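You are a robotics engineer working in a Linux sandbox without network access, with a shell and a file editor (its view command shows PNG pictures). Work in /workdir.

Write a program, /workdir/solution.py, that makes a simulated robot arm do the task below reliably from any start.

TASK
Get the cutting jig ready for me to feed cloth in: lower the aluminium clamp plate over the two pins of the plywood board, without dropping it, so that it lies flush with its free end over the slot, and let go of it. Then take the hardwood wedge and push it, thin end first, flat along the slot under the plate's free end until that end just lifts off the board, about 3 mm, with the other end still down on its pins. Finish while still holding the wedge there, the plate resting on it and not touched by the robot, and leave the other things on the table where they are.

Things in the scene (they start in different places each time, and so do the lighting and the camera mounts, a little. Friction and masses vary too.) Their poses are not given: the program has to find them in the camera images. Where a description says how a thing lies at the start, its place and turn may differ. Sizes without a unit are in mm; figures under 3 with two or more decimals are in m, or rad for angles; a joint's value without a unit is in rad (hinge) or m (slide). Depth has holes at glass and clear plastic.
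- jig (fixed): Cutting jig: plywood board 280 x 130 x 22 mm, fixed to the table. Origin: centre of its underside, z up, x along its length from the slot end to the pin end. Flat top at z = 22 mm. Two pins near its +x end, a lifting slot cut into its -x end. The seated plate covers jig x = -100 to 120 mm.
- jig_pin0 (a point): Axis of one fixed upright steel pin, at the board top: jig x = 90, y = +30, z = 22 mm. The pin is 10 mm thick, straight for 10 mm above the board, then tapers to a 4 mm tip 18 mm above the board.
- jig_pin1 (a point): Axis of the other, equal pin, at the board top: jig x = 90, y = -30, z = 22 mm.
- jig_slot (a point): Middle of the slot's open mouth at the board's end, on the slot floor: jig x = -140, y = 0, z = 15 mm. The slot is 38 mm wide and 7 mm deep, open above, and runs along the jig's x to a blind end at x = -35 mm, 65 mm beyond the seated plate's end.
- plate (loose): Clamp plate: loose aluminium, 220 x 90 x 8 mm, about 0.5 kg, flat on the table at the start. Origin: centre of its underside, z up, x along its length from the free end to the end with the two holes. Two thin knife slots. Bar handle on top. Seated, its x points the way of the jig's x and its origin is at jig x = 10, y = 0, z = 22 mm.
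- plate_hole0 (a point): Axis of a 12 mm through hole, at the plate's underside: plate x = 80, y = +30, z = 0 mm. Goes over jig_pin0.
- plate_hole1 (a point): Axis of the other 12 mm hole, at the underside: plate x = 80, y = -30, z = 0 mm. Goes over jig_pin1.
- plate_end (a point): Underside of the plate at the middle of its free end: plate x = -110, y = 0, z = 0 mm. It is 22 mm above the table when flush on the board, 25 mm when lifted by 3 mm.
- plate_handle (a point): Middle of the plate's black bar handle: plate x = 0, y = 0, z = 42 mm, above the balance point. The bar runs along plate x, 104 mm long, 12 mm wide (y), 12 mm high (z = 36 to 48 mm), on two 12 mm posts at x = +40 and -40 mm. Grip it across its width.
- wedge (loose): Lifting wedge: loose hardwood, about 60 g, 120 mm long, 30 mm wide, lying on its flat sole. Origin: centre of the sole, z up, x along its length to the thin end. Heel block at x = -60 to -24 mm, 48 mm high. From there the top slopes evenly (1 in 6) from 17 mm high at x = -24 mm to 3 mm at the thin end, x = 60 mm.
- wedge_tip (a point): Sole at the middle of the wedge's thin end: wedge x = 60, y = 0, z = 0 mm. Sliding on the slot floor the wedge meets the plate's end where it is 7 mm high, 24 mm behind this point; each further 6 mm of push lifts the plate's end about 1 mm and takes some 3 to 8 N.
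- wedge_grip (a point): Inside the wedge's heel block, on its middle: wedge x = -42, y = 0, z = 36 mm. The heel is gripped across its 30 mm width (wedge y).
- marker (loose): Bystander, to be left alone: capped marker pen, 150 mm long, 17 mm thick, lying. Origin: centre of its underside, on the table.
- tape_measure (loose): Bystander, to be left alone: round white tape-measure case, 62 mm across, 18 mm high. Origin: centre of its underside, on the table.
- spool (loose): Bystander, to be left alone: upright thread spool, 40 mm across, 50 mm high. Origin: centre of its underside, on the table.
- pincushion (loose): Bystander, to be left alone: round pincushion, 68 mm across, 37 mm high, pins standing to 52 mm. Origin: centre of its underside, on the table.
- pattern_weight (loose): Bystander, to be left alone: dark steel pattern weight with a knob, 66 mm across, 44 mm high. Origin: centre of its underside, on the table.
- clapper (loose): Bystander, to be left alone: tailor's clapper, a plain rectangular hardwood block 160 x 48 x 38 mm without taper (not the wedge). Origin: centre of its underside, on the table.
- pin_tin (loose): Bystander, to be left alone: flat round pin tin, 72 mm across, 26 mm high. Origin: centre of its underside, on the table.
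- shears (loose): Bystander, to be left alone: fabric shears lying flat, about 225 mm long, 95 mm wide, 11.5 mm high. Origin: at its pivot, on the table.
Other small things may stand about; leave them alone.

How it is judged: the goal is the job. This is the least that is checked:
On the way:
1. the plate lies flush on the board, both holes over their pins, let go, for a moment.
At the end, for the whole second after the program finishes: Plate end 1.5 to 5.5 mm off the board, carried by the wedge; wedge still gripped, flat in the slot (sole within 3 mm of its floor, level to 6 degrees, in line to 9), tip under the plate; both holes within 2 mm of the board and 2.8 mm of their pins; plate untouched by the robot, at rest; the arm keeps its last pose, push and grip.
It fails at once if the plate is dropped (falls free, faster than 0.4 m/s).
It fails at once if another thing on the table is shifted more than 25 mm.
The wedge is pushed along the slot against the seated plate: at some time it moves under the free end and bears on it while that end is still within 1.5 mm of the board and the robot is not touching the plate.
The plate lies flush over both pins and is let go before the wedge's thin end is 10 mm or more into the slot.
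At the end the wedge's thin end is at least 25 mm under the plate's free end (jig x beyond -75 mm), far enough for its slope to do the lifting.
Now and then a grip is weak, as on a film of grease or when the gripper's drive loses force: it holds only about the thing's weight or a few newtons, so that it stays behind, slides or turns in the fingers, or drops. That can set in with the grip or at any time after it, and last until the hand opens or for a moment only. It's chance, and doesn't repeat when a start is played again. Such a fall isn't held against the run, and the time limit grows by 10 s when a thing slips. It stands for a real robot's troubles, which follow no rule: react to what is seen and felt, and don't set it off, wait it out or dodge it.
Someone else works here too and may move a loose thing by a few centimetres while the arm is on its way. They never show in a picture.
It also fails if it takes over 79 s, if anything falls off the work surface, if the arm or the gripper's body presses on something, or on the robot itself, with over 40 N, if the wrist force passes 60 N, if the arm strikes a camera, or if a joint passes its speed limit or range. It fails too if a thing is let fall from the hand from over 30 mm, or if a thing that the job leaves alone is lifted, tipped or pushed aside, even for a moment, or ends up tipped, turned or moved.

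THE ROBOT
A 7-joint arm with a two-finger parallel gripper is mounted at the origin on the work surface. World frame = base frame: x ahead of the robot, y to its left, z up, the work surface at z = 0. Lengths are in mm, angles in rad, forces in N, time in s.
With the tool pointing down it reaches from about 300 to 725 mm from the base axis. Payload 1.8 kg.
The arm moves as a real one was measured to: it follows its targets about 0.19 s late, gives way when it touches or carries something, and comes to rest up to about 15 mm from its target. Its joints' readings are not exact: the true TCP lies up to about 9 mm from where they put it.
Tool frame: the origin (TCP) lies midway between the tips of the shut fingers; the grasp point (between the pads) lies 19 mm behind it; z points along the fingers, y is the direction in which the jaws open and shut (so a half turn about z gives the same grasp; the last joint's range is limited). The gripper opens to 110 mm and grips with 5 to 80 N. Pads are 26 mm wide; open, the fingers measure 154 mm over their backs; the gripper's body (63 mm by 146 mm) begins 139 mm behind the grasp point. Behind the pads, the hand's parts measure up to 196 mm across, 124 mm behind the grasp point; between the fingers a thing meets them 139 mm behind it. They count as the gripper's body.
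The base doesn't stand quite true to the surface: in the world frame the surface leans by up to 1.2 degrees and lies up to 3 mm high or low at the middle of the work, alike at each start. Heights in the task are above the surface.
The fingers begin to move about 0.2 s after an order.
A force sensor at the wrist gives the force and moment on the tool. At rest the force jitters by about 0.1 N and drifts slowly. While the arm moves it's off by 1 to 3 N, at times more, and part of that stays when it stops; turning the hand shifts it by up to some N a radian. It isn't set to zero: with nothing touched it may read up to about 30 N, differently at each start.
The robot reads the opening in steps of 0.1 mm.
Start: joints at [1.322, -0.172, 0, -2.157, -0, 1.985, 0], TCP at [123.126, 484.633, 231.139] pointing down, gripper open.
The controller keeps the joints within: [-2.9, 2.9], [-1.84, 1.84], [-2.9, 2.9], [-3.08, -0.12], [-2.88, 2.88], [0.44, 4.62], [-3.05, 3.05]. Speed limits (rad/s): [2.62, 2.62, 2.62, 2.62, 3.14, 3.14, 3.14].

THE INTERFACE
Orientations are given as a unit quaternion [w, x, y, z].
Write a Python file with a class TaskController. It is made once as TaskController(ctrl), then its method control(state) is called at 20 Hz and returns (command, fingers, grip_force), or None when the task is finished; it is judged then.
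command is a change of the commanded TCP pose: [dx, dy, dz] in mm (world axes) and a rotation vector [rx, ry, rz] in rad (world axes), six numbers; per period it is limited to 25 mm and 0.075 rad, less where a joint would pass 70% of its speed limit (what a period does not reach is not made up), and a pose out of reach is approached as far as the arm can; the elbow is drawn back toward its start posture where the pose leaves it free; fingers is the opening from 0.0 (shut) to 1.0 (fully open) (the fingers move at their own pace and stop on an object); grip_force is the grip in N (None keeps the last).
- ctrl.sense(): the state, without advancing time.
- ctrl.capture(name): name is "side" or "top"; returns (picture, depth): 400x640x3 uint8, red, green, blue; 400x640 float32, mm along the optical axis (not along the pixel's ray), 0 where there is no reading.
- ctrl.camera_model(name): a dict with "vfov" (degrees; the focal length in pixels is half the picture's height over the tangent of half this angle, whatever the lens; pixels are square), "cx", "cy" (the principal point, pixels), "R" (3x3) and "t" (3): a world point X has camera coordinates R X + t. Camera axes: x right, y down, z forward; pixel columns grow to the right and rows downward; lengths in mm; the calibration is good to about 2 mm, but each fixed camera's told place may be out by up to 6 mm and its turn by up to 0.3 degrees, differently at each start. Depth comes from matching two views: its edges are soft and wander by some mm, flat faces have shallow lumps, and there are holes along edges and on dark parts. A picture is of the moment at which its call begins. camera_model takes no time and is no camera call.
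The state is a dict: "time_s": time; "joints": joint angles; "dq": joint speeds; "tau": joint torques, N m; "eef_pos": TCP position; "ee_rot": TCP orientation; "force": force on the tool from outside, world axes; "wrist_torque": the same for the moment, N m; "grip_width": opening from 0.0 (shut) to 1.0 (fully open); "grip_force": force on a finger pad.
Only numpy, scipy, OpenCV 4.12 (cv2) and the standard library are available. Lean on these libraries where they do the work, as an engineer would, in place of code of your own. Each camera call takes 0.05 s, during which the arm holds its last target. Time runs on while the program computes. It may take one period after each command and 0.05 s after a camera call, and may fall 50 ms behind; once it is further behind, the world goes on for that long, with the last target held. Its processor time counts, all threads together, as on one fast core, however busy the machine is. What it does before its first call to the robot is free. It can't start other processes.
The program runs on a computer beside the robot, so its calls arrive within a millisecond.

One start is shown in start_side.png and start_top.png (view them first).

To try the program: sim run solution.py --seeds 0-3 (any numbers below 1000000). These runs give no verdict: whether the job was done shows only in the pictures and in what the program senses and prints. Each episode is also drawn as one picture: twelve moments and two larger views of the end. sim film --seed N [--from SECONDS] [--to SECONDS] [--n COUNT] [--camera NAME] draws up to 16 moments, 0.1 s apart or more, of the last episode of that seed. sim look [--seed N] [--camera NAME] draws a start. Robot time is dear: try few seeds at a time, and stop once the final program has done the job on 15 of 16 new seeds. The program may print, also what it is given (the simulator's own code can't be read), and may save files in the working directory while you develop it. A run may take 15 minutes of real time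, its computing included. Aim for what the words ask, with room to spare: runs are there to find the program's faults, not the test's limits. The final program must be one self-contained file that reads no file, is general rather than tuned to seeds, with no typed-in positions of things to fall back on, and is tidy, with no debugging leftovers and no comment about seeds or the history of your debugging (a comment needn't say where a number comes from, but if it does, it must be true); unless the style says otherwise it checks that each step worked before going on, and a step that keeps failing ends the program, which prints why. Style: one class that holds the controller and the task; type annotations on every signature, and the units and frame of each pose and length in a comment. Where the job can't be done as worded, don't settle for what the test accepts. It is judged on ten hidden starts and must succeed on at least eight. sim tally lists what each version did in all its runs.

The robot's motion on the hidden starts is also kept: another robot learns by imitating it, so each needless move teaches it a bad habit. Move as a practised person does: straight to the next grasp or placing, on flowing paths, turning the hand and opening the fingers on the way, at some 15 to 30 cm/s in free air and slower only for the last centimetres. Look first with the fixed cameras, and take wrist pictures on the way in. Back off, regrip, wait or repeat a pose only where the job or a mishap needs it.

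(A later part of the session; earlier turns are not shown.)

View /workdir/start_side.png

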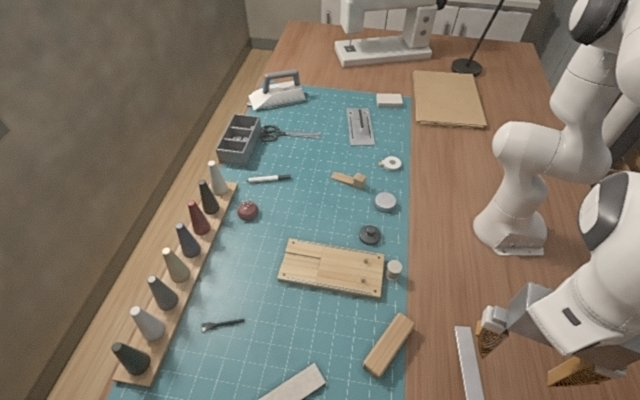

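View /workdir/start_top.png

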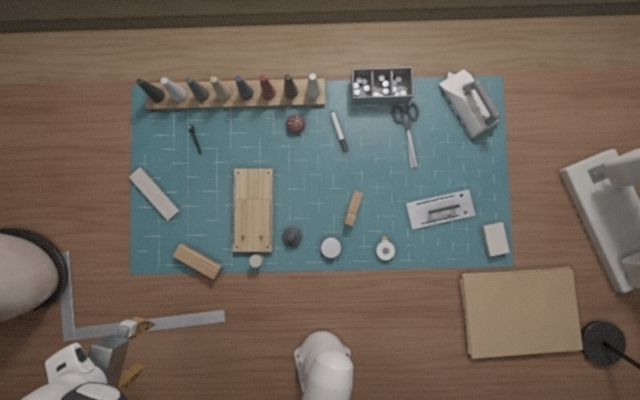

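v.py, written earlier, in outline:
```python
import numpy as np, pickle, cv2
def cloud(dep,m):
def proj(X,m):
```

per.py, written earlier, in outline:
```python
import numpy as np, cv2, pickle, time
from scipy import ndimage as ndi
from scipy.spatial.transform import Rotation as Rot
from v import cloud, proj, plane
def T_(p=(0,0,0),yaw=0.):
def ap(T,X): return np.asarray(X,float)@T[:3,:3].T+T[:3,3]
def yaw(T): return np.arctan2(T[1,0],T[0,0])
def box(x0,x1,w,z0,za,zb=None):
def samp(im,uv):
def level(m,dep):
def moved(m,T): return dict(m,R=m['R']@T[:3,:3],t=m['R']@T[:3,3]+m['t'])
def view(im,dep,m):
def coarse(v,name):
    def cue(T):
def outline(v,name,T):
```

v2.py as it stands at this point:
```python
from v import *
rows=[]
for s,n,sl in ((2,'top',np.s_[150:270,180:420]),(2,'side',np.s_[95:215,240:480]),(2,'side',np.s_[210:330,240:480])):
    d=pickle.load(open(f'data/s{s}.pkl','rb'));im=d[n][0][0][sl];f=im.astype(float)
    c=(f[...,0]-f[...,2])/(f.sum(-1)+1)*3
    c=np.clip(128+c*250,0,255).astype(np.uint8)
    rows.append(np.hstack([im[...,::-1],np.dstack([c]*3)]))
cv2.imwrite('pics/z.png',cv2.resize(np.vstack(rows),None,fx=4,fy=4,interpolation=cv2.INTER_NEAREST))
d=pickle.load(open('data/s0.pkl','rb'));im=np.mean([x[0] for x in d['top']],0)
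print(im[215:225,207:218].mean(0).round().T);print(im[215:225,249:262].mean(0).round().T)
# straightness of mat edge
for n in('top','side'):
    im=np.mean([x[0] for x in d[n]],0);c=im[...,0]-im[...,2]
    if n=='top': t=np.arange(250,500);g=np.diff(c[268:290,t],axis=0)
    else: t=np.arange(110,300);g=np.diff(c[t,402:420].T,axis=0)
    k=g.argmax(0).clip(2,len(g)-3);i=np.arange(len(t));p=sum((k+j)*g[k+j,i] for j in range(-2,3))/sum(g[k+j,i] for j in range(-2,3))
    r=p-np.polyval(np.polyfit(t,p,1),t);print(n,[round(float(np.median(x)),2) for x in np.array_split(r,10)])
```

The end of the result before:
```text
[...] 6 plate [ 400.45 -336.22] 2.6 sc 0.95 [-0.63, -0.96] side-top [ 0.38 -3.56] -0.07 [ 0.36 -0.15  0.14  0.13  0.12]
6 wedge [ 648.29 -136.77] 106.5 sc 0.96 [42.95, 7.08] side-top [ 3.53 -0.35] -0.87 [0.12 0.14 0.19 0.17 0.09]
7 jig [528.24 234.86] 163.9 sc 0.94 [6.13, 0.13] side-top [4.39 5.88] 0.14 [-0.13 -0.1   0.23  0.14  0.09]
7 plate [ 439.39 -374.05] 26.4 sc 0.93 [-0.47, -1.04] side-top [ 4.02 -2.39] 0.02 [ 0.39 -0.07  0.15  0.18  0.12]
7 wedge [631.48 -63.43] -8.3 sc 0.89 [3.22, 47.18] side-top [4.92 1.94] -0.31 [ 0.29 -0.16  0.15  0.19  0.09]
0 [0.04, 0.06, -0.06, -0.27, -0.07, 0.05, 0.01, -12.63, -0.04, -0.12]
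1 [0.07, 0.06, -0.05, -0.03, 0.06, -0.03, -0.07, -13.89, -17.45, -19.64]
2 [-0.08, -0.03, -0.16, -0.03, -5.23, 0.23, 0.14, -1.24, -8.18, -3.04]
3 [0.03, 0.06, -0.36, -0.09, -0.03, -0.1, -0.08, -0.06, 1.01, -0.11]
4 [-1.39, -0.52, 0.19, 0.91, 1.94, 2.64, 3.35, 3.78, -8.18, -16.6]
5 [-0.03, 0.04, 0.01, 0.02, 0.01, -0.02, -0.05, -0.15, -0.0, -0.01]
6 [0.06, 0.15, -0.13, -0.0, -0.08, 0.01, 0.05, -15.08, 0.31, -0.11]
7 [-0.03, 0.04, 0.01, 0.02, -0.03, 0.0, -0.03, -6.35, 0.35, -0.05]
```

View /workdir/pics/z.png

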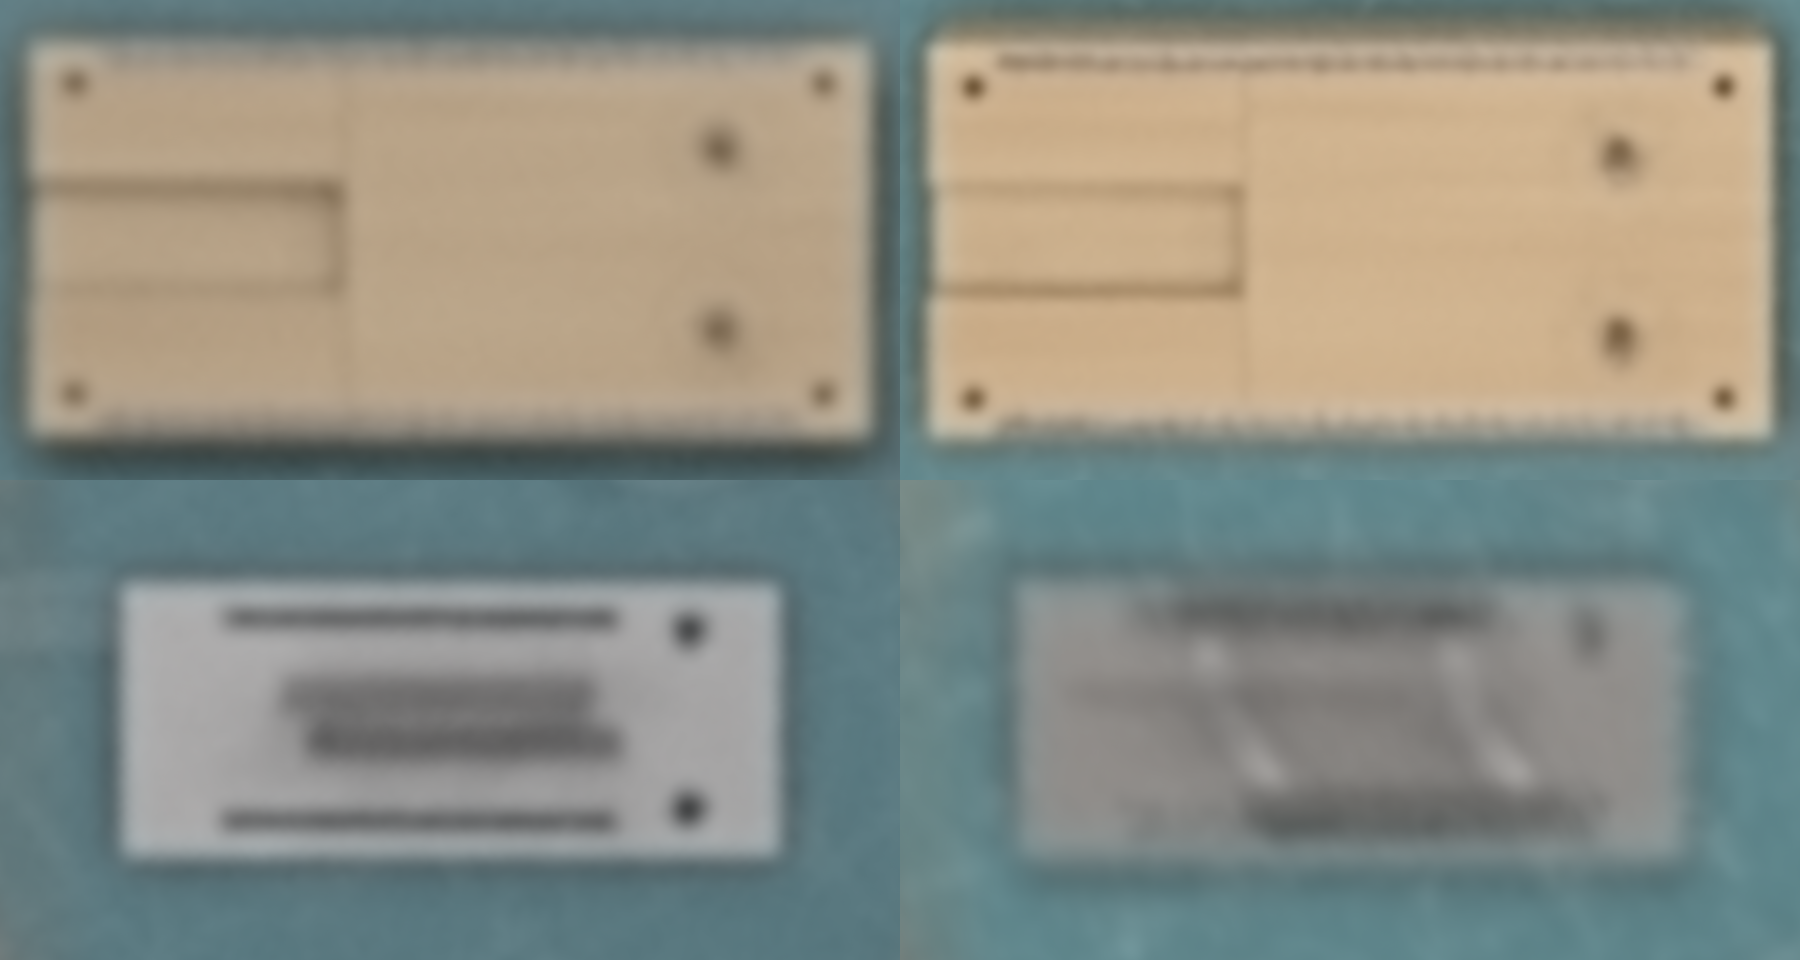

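```bash
cd /workdir; (sed '/^if __name__/,$d' v.py; sed '/^if __name__/,$d; /^from v import/d' per.py; cat <<'E'
DOWN=np.diag([1.,-1,-1,1])
class TaskController:
    def __init__(s,c): s.c=c;s.g=s.run();s.log=[];s.pics=[];s.f=1.;s.F=60
    def control(s,st):
        s.st=st;s.T=np.eye(4);s.T[:3,3]=st['eef_pos'];s.T[:3,:3]=Rot.from_quat(st['ee_rot'],scalar_first=True).as_matrix()
        r=next(s.g,None);s.log.append(dict(st,cmd=s.cmd.copy(),T=s.T))
        if r is None: pickle.dump((s.log,s.pics,s.M,s.O),open('data/m_%d.pkl'%s.O['jig'][0,3],'wb'));return None
        return r,s.f,s.F
    def snap(s,tag): s.pics.append((tag,s.T,{n:s.c.capture(n) for n in('top','side')}))
    def go(s,G,t,hold=1.):
        dp=G[:3,3]-s.cmd[:3,3];dr=Rot.from_matrix(G[:3,:3]@s.cmd[:3,:3].T).as_rotvec();u=np.linspace(0,1,int(t*20)+1)
        for d in np.diff(u*u*(3-2*u)):
            s.cmd[:3,3]+=dp*d;s.cmd[:3,:3]=Rot.from_rotvec(dr*d).as_matrix()@s.cmd[:3,:3];yield np.r_[dp,dr]*d
        for _ in range(int(hold*20)): yield np.zeros(6)
        print('%.1f'%s.st['time_s'],G[:3,3].round(),'err',(s.T-G)[:3,3].round(1),np.degrees(Rot.from_matrix(s.T[:3,:3]@G[:3,:3].T).as_rotvec()).round(2),s.st['force'].round(1),s.st['wrist_torque'].round(2),round(s.st['grip_width']*110,1),s.st['grip_force'])
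    def trim(s,G,t):
        for _ in range(int(t*20)):
            dp=(G-s.T)[:3,3]*.12;dr=Rot.from_matrix(G[:3,:3]@s.T[:3,:3].T).as_rotvec()*.12
            s.cmd[:3,3]+=dp;s.cmd[:3,:3]=Rot.from_rotvec(dr).as_matrix()@s.cmd[:3,:3];yield np.r_[dp,dr]
        print(' trim',(s.T-G)[:3,3].round(1),(s.cmd-G)[:3,3].round(1),np.degrees(dr/.12).round(2))
    def run(s):
        s.cmd=s.T.copy();s.snap('start');s.M={n:s.c.camera_model(n) for n in('top','side')};im,dep=s.pics[0][2]['top']
        m,c=level(s.M['top'],dep);v=view(im,dep,m);W=T_((0,0,-1));W[:3,:3]=Rot.from_rotvec([-.011,.003,0]).as_matrix()
        s.O=O={k:W@coarse(v,k)[0] for k in PARTS};fl=np.pi
        g=lambda T,z,x=0:T@T_((x,0,z),fl)@DOWN
        s.f=.55
        yield from s.go(g(T_((450,100,0),np.pi+.9),200),2.5,0)
        yield from s.go(g(O['plate'],90),2.5);yield from s.trim(g(O['plate'],90),2);s.snap('above')
        G=s.cmd.copy();G[2,3]-=63
        yield from s.go(G,1.2);yield from s.trim(g(O['plate'],25),2);s.snap('at')
        s.f=0;yield from s.go(s.cmd.copy(),.5);s.snap('shut')
        yield from s.go(g(O['plate'],130),1.2);s.snap('lift')
        yield from s.go(g(O['jig'],130,10),3);s.snap('high')
        yield from s.go(g(O['jig'],90,10),1);yield from s.trim(g(O['jig'],80,10),2);s.snap('hover')
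        for ax in range(3):
            for d in(15,-15):
                G=s.cmd.copy();G[ax,3]+=d;yield from s.go(G,1.5,.5)
        s.snap('hover2');f0=s.st['force']
        while s.st['force'][2]-f0[2]<10:
            s.cmd[2,3]-=.6;yield np.array([0,0,-.6,0,0,0])
        yield from s.go(s.cmd.copy(),.1);s.snap('down')
E
) > probe2.py; sim run probe2.py --seeds 0-1; ls data pics
```

```text
seed 0: ran (43.27 s, 0.42 s of it while the program computed)
  peaks (forces smoothed over 0.04 s; joint_speed as a share of its limit): {'wrist_N': 7.5, 'joint_speed': 0.28}
  printed:
    3.0 [450. 100. 200.] err [-11.9   3.    1.7] [-0.28  0.17 -0.08] [  6.8   9.5 -18.3] [ 0.14 -0.4  -0.13] 60.5 0.0
    6.5 [ 473. -326.   91.] err [-1.3  5.3 -1.2] [ 0.62  0.27 -0.23] [  7.1  10.2 -18.7] [ 0.15 -0.29 -0.11] 60.5 0.0
     trim [ 1.5 -1.1  0.6] [-1.4 -3.8  4.6] [0.07 0.09 0.03]
    10.8 [ 472. -330.   33.] err [1.1 3.7 1.2] [0.92 0.33 0.45] [  7.2  10.4 -18.6] [ 0.2  -0.27 -0.11] 60.5 0.0
     trim [-0.3  0.2 -1.3] [-0.1 -4.3 -0.4] [-0.01 -0.02 -0.  ]
    14.4 [ 473. -332.   26.] err [ 0.8  3.4 -0.7] [0.77 0.18 0.41] [  6.1  11.3 -15.8] [ 0.36  0.04 -0.12] 9.2 59.965437876671785
    16.7 [ 474. -326.  131.] err [  3.7   1.7 -15.1] [ 0.31 -0.26  0.2 ] [  7.2  10.7 -24.6] [ 0.12 -0.29 -0.11] 9.2 59.947286936076125
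    20.8 [482. 255. 125.] err [ -3.9  -1.7 -12.5] [0.54 0.51 0.43] [  8.1   8.8 -24.8] [ 0.11 -0.4  -0.07] 9.2 59.94878814017284
    22.9 [482. 254.  85.] err [-5.5 -3.2 -9.9] [-0.22  1.81  0.34] [  8.1   8.9 -24.8] [ 0.2  -0.52 -0.07] 9.2 59.94889202556806
     trim [ 0.9 -0.4  0.2] [ 1.5  0.  14.6] [0.13 0.19 0.03]
    27.0 [498. 254.  89.] err [ -8.7  -5.3 -11.2] [-0.35  1.4  -0.33] [  8.    8.5 -24.8] [ 0.19 -0.27 -0.06] 9.2 59.94885871230508
    29.0 [483. 254.  89.] err [ -0.3  -2.  -14.4] [-0.64  1.76  0.33] [  8.4   8.9 -24.6] [ 0.23 -0.32 -0.06] 9.2 59.94876487166039
    31.0 [483. 269.  89.] err [ -6.3  -5.8 -14.4] [-0.65  1.73  0.65] [  8.2   8.7 -24.8] [ 0.22 -0.32 -0.06] 9.2 59.948785996675724
    33.0 [483. 254.  89.] err [ -1.   -0.7 -14.4] [-0.78  1.66 -0.45] [  7.8   8.7 -24.8] [ 0.24 -0.3  -0.05] 9.2 59.94875706121093
    35.0 [483. 254. 104.] err [  4.4   2.2 -15.9] [-0.11  0.42 -0.45] [  8.1   8.7 -24.7] [ 0.18 -0.19 -0.05] 9.2 59.94877468983759
    37.0 [483. 254.  89.] err [-4.4 -2.5 -8.7] [-0.6   1.33 -0.45] [  8.    8.9 -24.6] [ 0.21 -0.28 -0.05] 9.2 59.94872815150302
    41.9 [483. 254.  46.] err [-2.8 -2.8  5.7] [-0.44  1.18 -0.53] [  7.3   8.1 -14.8] [-0.15  0.47  0.04] 9.2 59.99795975832967
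seed 1: ran (43.39 s, 0.44 s of it while the program computed)
  peaks (forces smoothed over 0.04 s; joint_speed as a share of its limit): {'wrist_N': 6.55, 'joint_speed': 0.23}
  printed:
    3.0 [450. 100. 200.] err [-11.9   3.    1.8] [-0.28  0.17 -0.08] [  1.3 -11.5  -5.1] [-0.17  0.01 -0.15] 60.5 0.0
    6.5 [ 467. -429.   92.] err [ 5.6 -0.2 -4.4] [-0.29 -0.91  0.44] [  0.4 -10.7  -4.8] [-0.07  0.17 -0.17] 60.5 0.0
     trim [ 0.3 -0.1  0.5] [-8.8  2.6  5.4] [-0.1  -0.07  0.01]
    10.8 [ 458. -426.   35.] err [1.8 3.8 1.6] [0.92 0.17 0.5 ] [  0.7 -11.1  -4.7] [-0.15  0.06 -0.17] 60.5 0.03355255234055221
     trim [-0.2  0.2 -1.6] [-0.9 -4.5  0.3] [-0.01 -0.01 -0.  ]
    14.4 [ 466. -434.   28.] err [ 2.1  2.9 -1.3] [0.65 0.02 0.57] [  0.4 -10.8  -3.4] [-0.08  0.17 -0.14] 9.2 59.972727751446655
    16.7 [ 467. -428.  132.] err [  4.8   1.4 -13.7] [ 0.22 -0.48  0.33] [  0.5 -11.  -10.1] [-0.13  0.15 -0.18] 9.2 59.965423477697186
    20.8 [574. 139. 126.] err [ -1.8  -0.8 -11.6] [ 0.39 -0.08  0.46] [ -0.2 -10.9 -10. ] [-0.06  0.02 -0.18] 9.2 59.966175777080934
    22.9 [574. 139.  86.] err [-3.7 -4.8 -8.8] [-0.71  1.36  0.4 ] [  0.1 -10.4  -9.9] [ 0.02 -0.1  -0.17] 9.2 59.96620856210939
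     trim [0.5 0.1 0.2] [-1.8  4.5 13.4] [0.01 0.11 0.16]
    27.0 [587. 143.  89.] err [-7.3 -6.8 -9.2] [-1.    0.78 -0.16] [ -0.2 -10.9 -10.1] [-0.03  0.06 -0.17] 9.2 59.96607211520313
    29.0 [572. 143.  89.] err [  1.8  -4.6 -13.2] [-1.1   1.32  0.05] [  0.  -10.8 -10.1] [-0.02  0.02 -0.18] 9.2 59.96607406443218
    31.0 [572. 158.  89.] err [ -1.6  -6.  -13.2] [-1.    1.34  1.03] [ -0.1 -10.8 -10.1] [-0.03  0.01 -0.17] 9.2 59.966180211195024
    33.0 [572. 143.  89.] err [  1.5  -3.1 -13.2] [-1.26  1.28 -0.08] [ -0.3 -10.9 -10. ] [-0.02  0.01 -0.17] 9.2 59.9662227423687
    35.0 [572. 143. 104.] err [  7.1  -1.7 -14.5] [-0.93 -0.01 -0.09] [ -0.2 -10.8 -10.1] [-0.03  0.11 -0.17] 9.2 59.966129238309804
    37.0 [572. 143.  89.] err [-2.6 -4.1 -7.7] [-1.2   1.03 -0.08] [ -0.1 -10.9 -10. ] [-0.01  0.04 -0.19] 9.2 59.96618268080056
    42.0 [572. 143.  44.] err [-1.2 -3.3  8.3] [-1.06  0.75 -0.02] [ -0.8 -10.8   0.1] [-0.24  0.78 -0.16] 9.2 60.00024431239581
seed 0 drawn, picture: /workdir/pics/film_10_0.png
seed 1 drawn, picture: /workdir/pics/film_10_1.png
2 run
data:
O.pkl
m_491.pkl
m_582.pkl
s0.pkl
s1.pkl
s2.pkl
s3.pkl
s4.pkl
s5.pkl
s6.pkl
s7.pkl

pics:
all.png
film_10_0.png
film_10_1.png
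h_side.png
h_top.png
z.png
```

```bash
cd /workdir; cat > v4.py <<'E'
from per import *
rows=[]
for f in('m_491','m_582'):
    log,pics,M,O=pickle.load(open(f'data/{f}.pkl','rb'))
    for n in('top','side'):
        r=[]
        for tag,T,p in pics:
            if tag in('above','shut','high','hover','down'):
                u=proj(T[:3,3],M[n]);r.append(cv2.resize(cv2.getRectSubPix(p[n][0],(130,130),(int(u[0])+.5,int(u[1])+.5)),None,fx=3,fy=3,interpolation=cv2.INTER_CUBIC))
        rows.append(np.hstack(r))
cv2.imwrite('pics/z.png',np.vstack(rows)[...,::-1])
def plot(series,fn,t):
    H=200;im=np.full((H*len(series),1800,3),255,np.uint8)
    for i,(nm,Y) in enumerate(series):
        Y=np.array(Y).reshape(len(t),-1);lo,hi=Y.min(),Y.max()+1e-9;x=(t-t[0])/(t[-1]-t[0])*1790
        for s in range(int(t[0])+1,int(t[-1])+1):
            xx=int((s-t[0])/(t[-1]-t[0])*1790);cv2.line(im,(xx,i*H),(xx,i*H+H),(225,)*3);cv2.putText(im,str(s),(xx,i*H+H-3),0,.35,(0,0,0))
        y0=int(i*H+H-10-(0-lo)/(hi-lo)*(H-20));
        if lo<0<hi: cv2.line(im,(0,y0),(1800,y0),(150,)*3)
        for k,c in zip(range(Y.shape[1]),[(0,0,255),(0,160,0),(255,0,0),(0,0,0),(200,0,200),(0,180,200),(200,180,0)]):
            cv2.polylines(im,[np.c_[x,i*H+H-10-(Y[:,k]-lo)/(hi-lo)*(H-20)].astype(np.int32)],False,c,1,cv2.LINE_AA)
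        cv2.putText(im,'%s %.2f..%.2f'%(nm,lo,hi),(5,i*H+15),0,.5,(0,0,0));cv2.line(im,(0,i*H),(1800,i*H),(0,0,0))
    cv2.imwrite(fn,im)
t=np.array([l['time_s'] for l in log]);k=t>21;L=[l for l in log if l['time_s']>21];q=np.array([l['joints'] for l in L])
plot([(a,[[l['T'][i,3],l['cmd'][i,3]] for l in L]) for i,a in enumerate('xyz')]+[('q',np.clip(q-q[80],-.05,.05)),('rot',[np.degrees(Rot.from_matrix(l['T'][:3,:3]@l['cmd'][:3,:3].T).as_rotvec()) for l in L]),('f',[l['force']-L[0]['force'] for l in L]),('tau',[l['tau']-L[80]['tau'] for l in L])],'pics/p.png',t[k])
E
python3 v4.py
```

View /workdir/pics/z.png

View /workdir/pics/p.png

View /workdir/pics/film_10_1.png

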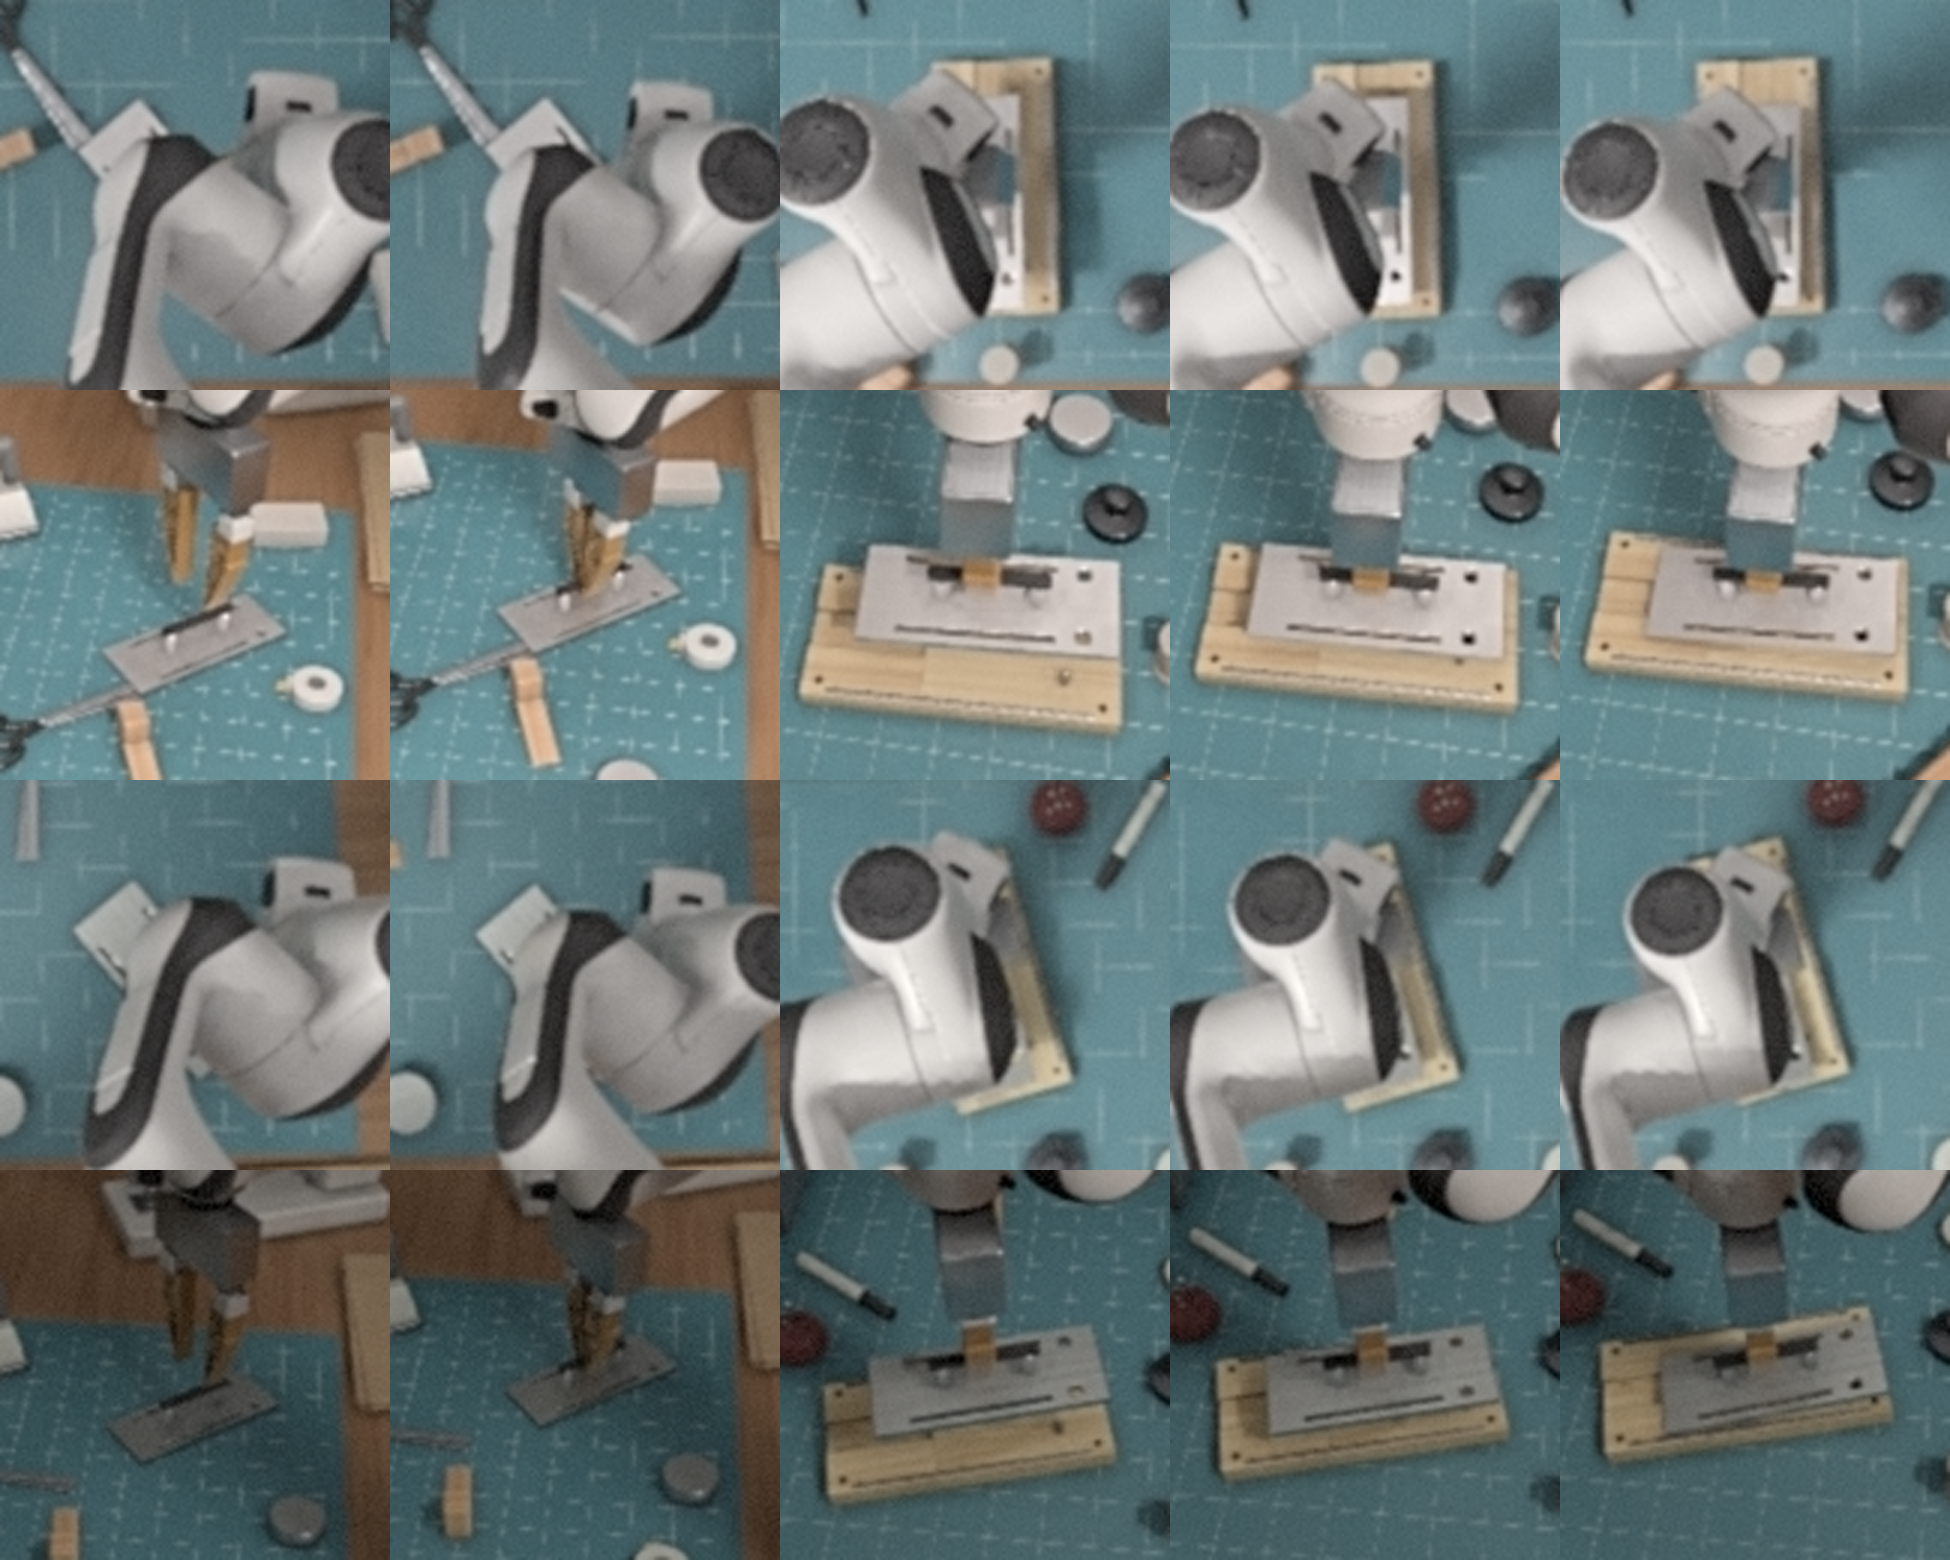

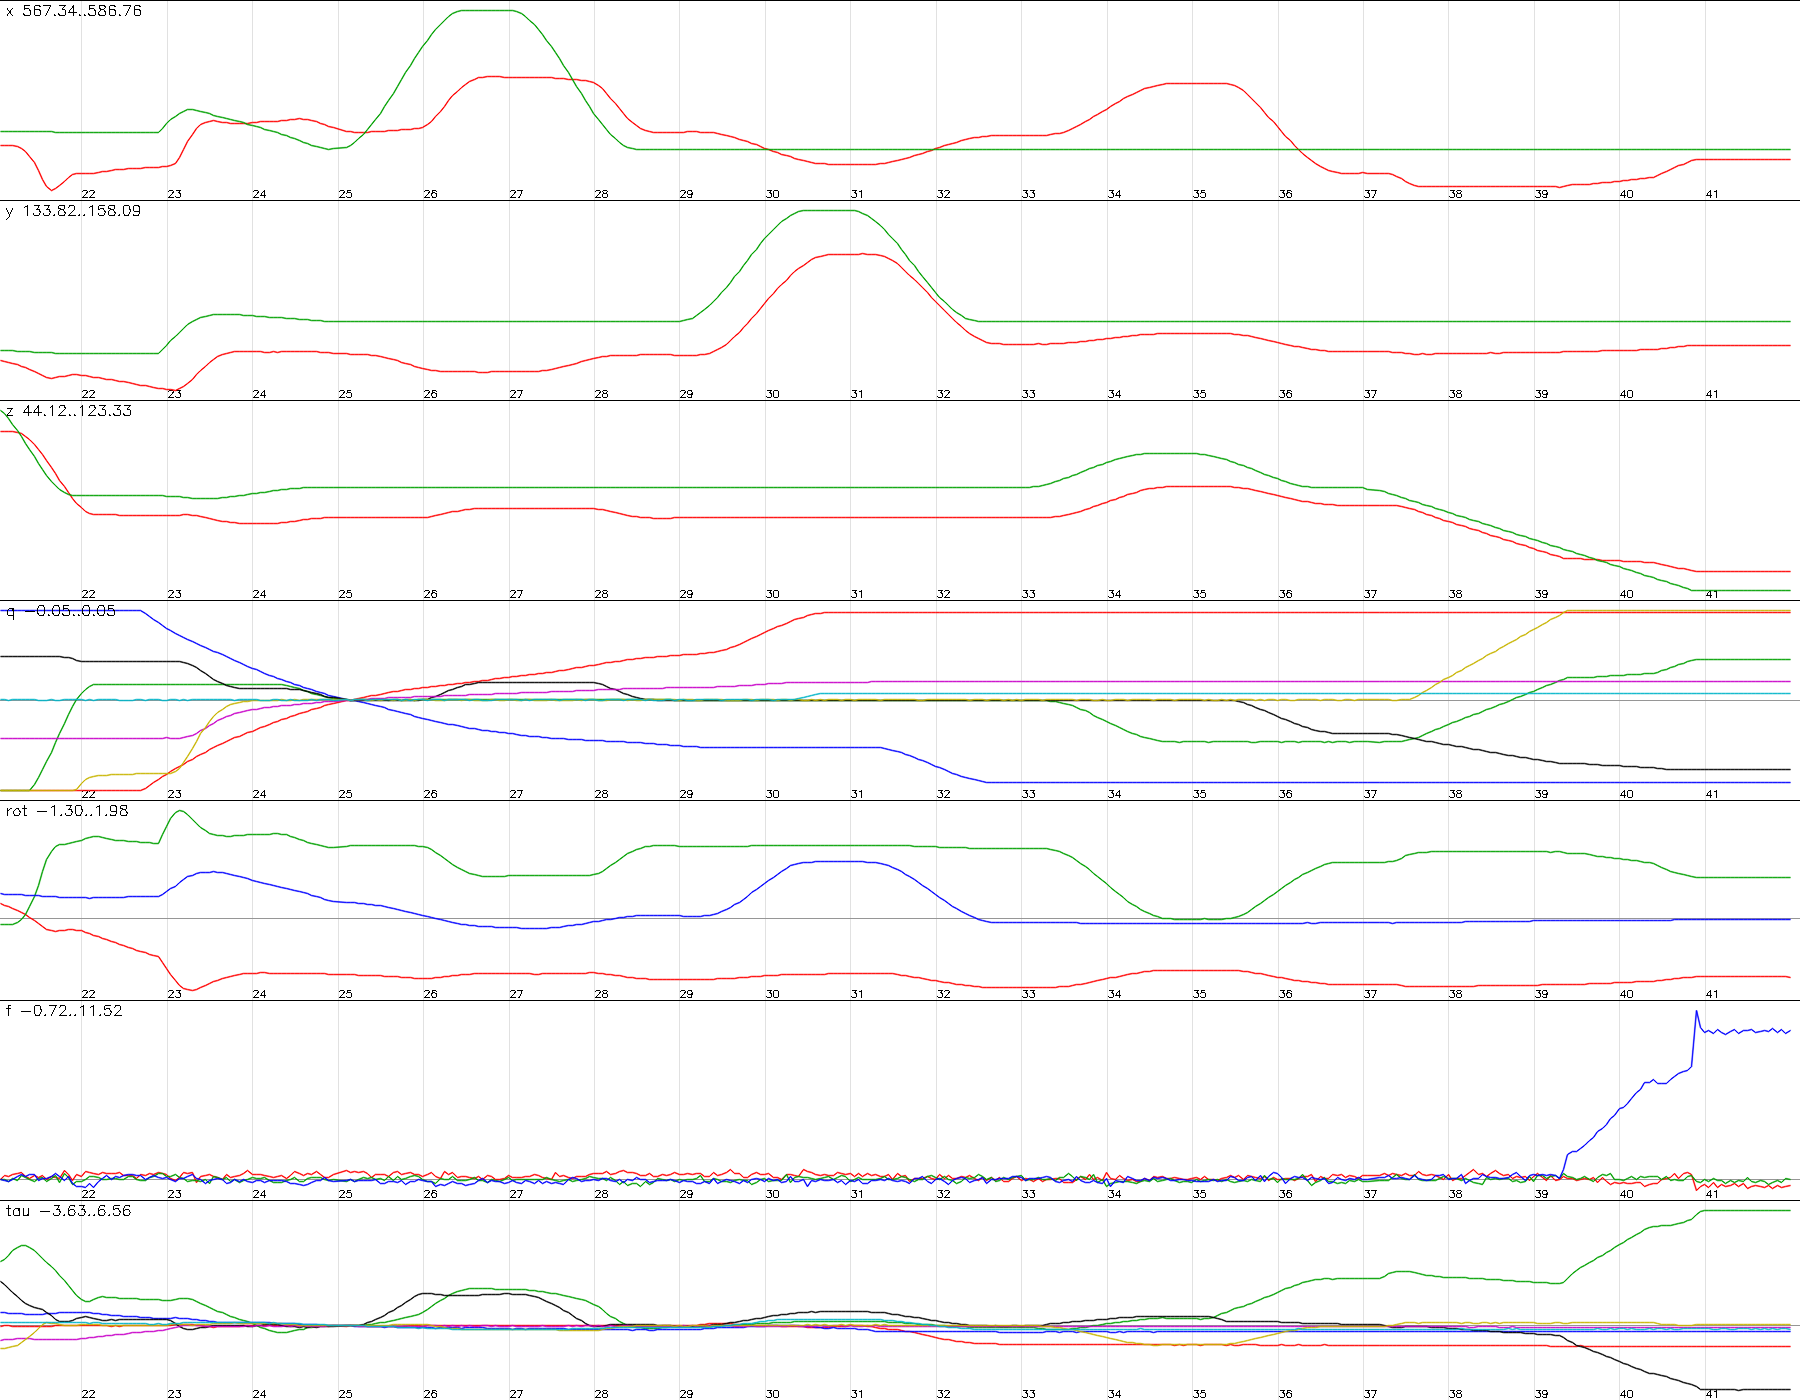

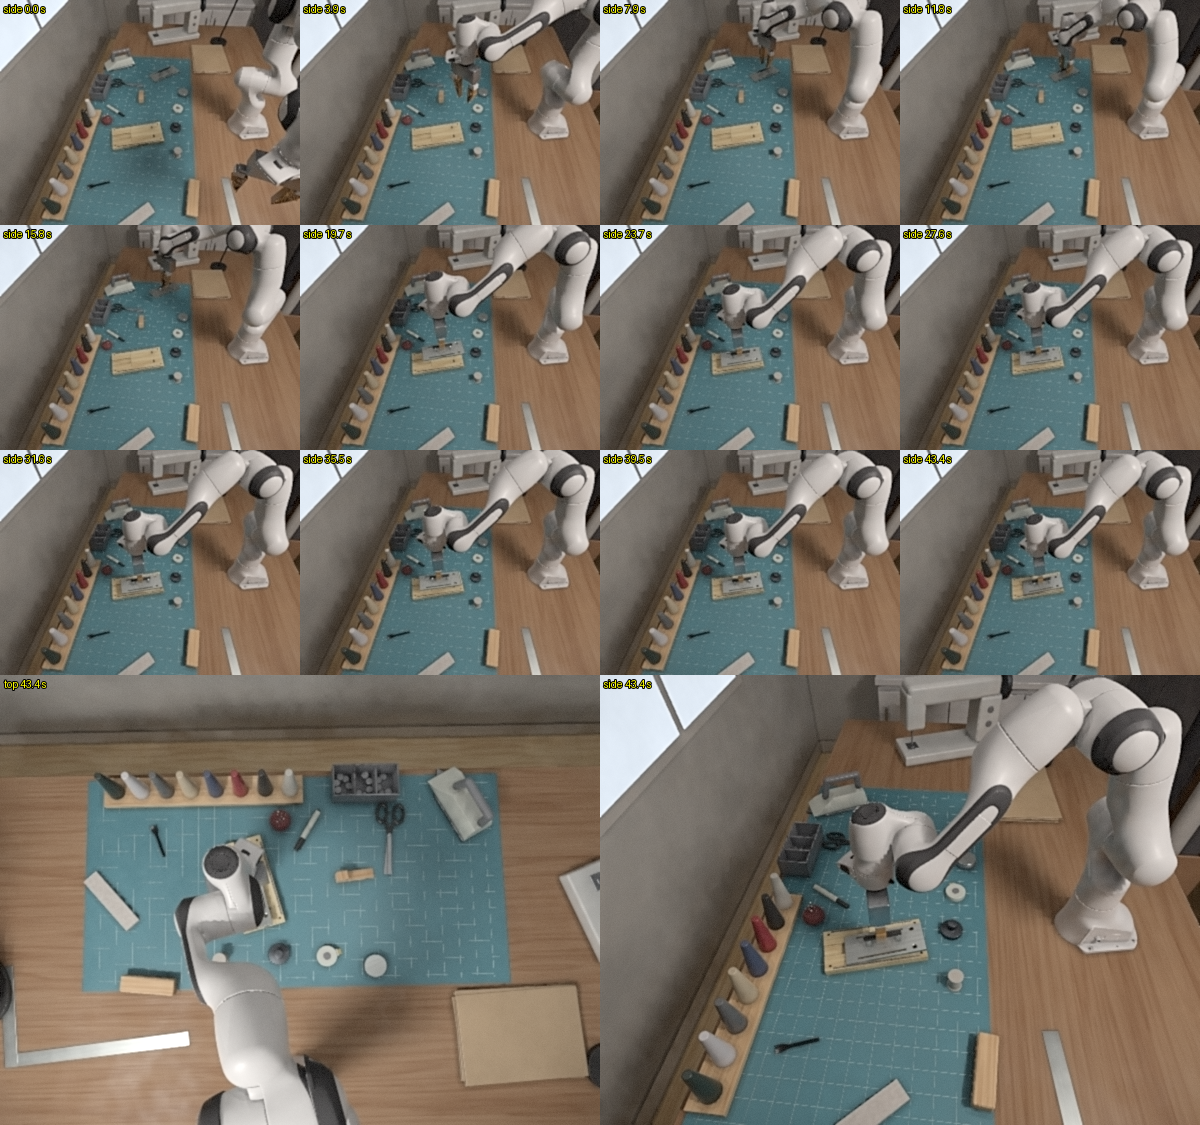

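```bash
cd /workdir; cat > idn.py <<'E'
from per import *
from scipy.optimize import least_squares
np.set_printoptions(precision=4,suppress=True,linewidth=160)
DH=[(0,333,0),(0,0,-1),(0,316,1),(82.5,0,1),(-82.5,384,-1),(0,0,1),(88,107,1)]
def fk(q,E=np.eye(4)):
    T=np.eye(4);F=[]
    for (a,d,al),x in zip(DH,q):
        c,s=1-abs(al),al;T=T@np.array([[1,0,0,a],[0,c,-s,0],[0,s,c,0],[0,0,0,1]])@T_((0,0,d),x);F.append(T)
    F=np.array(F);T=T@E
    return T,np.vstack([np.cross(F[:,:3,2],T[:3,3]-F[:,:3,3]).T,F[:,:3,2].T])
def diff(A,B): return np.r_[(A-B)[:3,3],Rot.from_matrix(A[:3,:3]@B[:3,:3].T).as_rotvec()]
if __name__=='__main__':
  D=[]
  for f,wt in(('m_491',6.0),('m_582',5.2)):
    log,pics,M,O=pickle.load(open(f'data/{f}.pkl','rb'))
    E=np.linalg.inv(fk(log[0]['joints'])[0])@log[0]['T'];print(E,abs(np.linalg.inv(fk(log[400]['joints'])[0])@log[400]['T']-E).max())
    log=[l for l in log if l['time_s']<39];q=np.array([l['joints'] for l in log]);t=np.array([l['time_s'] for l in log]);best=None
    for k in(.01,.02,.025,.03,.05):
        qc=q[0].copy();Q=[];Ld=[]
        for l in log:
            J=fk(qc,E)[1];qc=qc+k*(np.eye(7)-np.linalg.pinv(J)@J)@(q[0]-qc)
            for _ in range(2): T,J=fk(qc,E);qc=qc+np.linalg.pinv(J)@diff(l['cmd'],T)
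            Q.append(qc);Ld.append(-J[2]/1000*wt*(l['time_s']>15))
        e=np.median(abs(np.array(Q)[:-4,2]-q[4:,2]));print(k,e)
        if best is None or e<best[0]: best=(e,np.array(Q),np.array(Ld))
    D.append((t,q,best[1],best[2],np.array([l['tau'] for l in log]),np.array([l['dq'] for l in log])))
  for j in range(7):
    def sim(p):
        out=[]
        for t,q,Q,Ld,_,_ in D:
            tt=np.arange(0,t[-1],.0125);u=np.interp(tt-p[4],t[1:]-.05,Q[:-1,j])+np.interp(tt,t,Ld[:,j])*p[2]+p[3];x=q[0,j];X=[];a=1-np.exp(-.0125/p[1]);b=p[0]
            for ui in u.tolist():
                X.append(x);e=ui-x;x+=a*(e-max(-b,min(b,e)))
            out.append((np.interp(t,tt,X)-q[:,j])*((t<12.5)|(t>15.5)))
        return np.concatenate(out)*1000
    r=least_squares(sim,[.005,.1,.001,0,.09],x_scale=[.001,.01,.001,.001,.01],loss='soft_l1');print(j+1,'band,lag,compliance,off,delay',r.x,np.median(abs(r.fun)),r.fun.std())
  for s in range(4):
    d=pickle.load(open(f'data/s{s}.pkl','rb'))
    for n in('top','side'):
        m=level(d[n+'_m'],d[n][0][1])[0];V=[view(*x,m) for x in d[n]];ok=ndi.binary_erosion((V[0]['warm']<-8),iterations=4).astype(float);w=ndi.uniform_filter(ok,(25,70));k=w>.8
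        H=np.array([(ndi.uniform_filter(v['h']*ok,(25,70))/(w+1e-9))[k] for v in V]);print(s,n,H.mean(),H.std(1),(H[0]-H[1]).std()/1.41)
E
python3 idn.py
```

```text
[[  1.    0.    0.    0. ]
 [ -0.    1.   -0.   -0. ]
 [  0.    0.    1.  241.3]
 [  0.    0.    0.    1. ]] 2.8421709430404007e-13
0.01 0.4323723044133584
0.02 0.4814425119002388
0.025 0.47770225297218716
0.03 0.4750192331110781
0.05 0.4711671980168197
[[  1.    0.   -0.   -0. ]
 [ -0.    1.   -0.   -0. ]
 [  0.    0.    1.  241.3]
 [  0.    0.    0.    1. ]] 1.9895196601282805e-13
0.01 0.473110689391245
0.02 0.47878720388668705
0.025 0.4792359752976335
0.03 0.4794976014864848
0.05 0.4798241137786258
1 band,lag,compliance,off,delay [-0.0842  0.8734  0.001  -0.3663 -0.0542] 32.991634918327186 103.13617009466608
2 band,lag,compliance,off,delay [ 0.0071  0.7462  0.0248 -0.0572 -0.3606] 9.169293656235762 30.58413790115554
3 band,lag,compliance,off,delay [-0.0072  0.0007  0.0498  0.4647 -1.2928] 37.10742994968748 74.58074728402133
4 band,lag,compliance,off,delay [ 0.02    0.159  -0.0005  0.0046  0.1369] 3.37472472863265 8.599430324608905
5 band,lag,compliance,off,delay [ 0.1035  3.6017  0.0202 -0.1497 -1.4854] 31.213591532657386 51.043356751944984
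6 band,lag,compliance,off,delay [0.031  0.0841 0.0391 0.0355 0.1491] 1.407003607965196 6.930774177440165
7 band,lag,compliance,off,delay [ 0.0173  0.5572  0.001   0.1043 -0.3885] 49.78308877767205 65.18075865046181
0 top 0.1912284193100882 [0.6224 0.7451 0.6645] 0.3203997378598705
0 side -0.14072987307505044 [0.6306 0.5965 0.6516] 0.36347431988481355
1 top -0.18904298405649111 [0.5595 0.5275 0.531 ] 0.3281027857794507
1 side 81.26100331072985 [157.5511 157.5398 157.5628] 0.3312316015929316
2 top -0.16313477986577585 [0.6625 0.5758 0.5211] 0.30347756504116646
2 side 0.034377709793221155 [0.6968 0.5285 0.5515] 0.38107662090946015
3 top -0.29937167200668086 [0.4686 0.4781 0.4602] 0.32242714916033305
3 side -0.11808272587273741 [0.6622 0.6261 0.6996] 0.2745163699455783
scipy/optimize/_lsq/least_squares.py:235: RuntimeWarning: overflow encountered in square
  z = (f / f_scale) ** 2
/workdir/idn.py:33: RuntimeWarning: overflow encountered in scalar add
  X.append(x);e=ui-x;x+=a*(e-max(-b,min(b,e)))
/workdir/idn.py:34: RuntimeWarning: invalid value encountered in multiply
  out.append((np.interp(t,tt,X)-q[:,j])*((t<12.5)|(t>15.5)))
/workdir/idn.py:35: RuntimeWarning: overflow encountered in multiply
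  return np.concatenate(out)*1000
/workdir/idn.py:33: RuntimeWarning: overflow encountered in scalar multiply
  X.append(x);e=ui-x;x+=a*(e-max(-b,min(b,e)))
```

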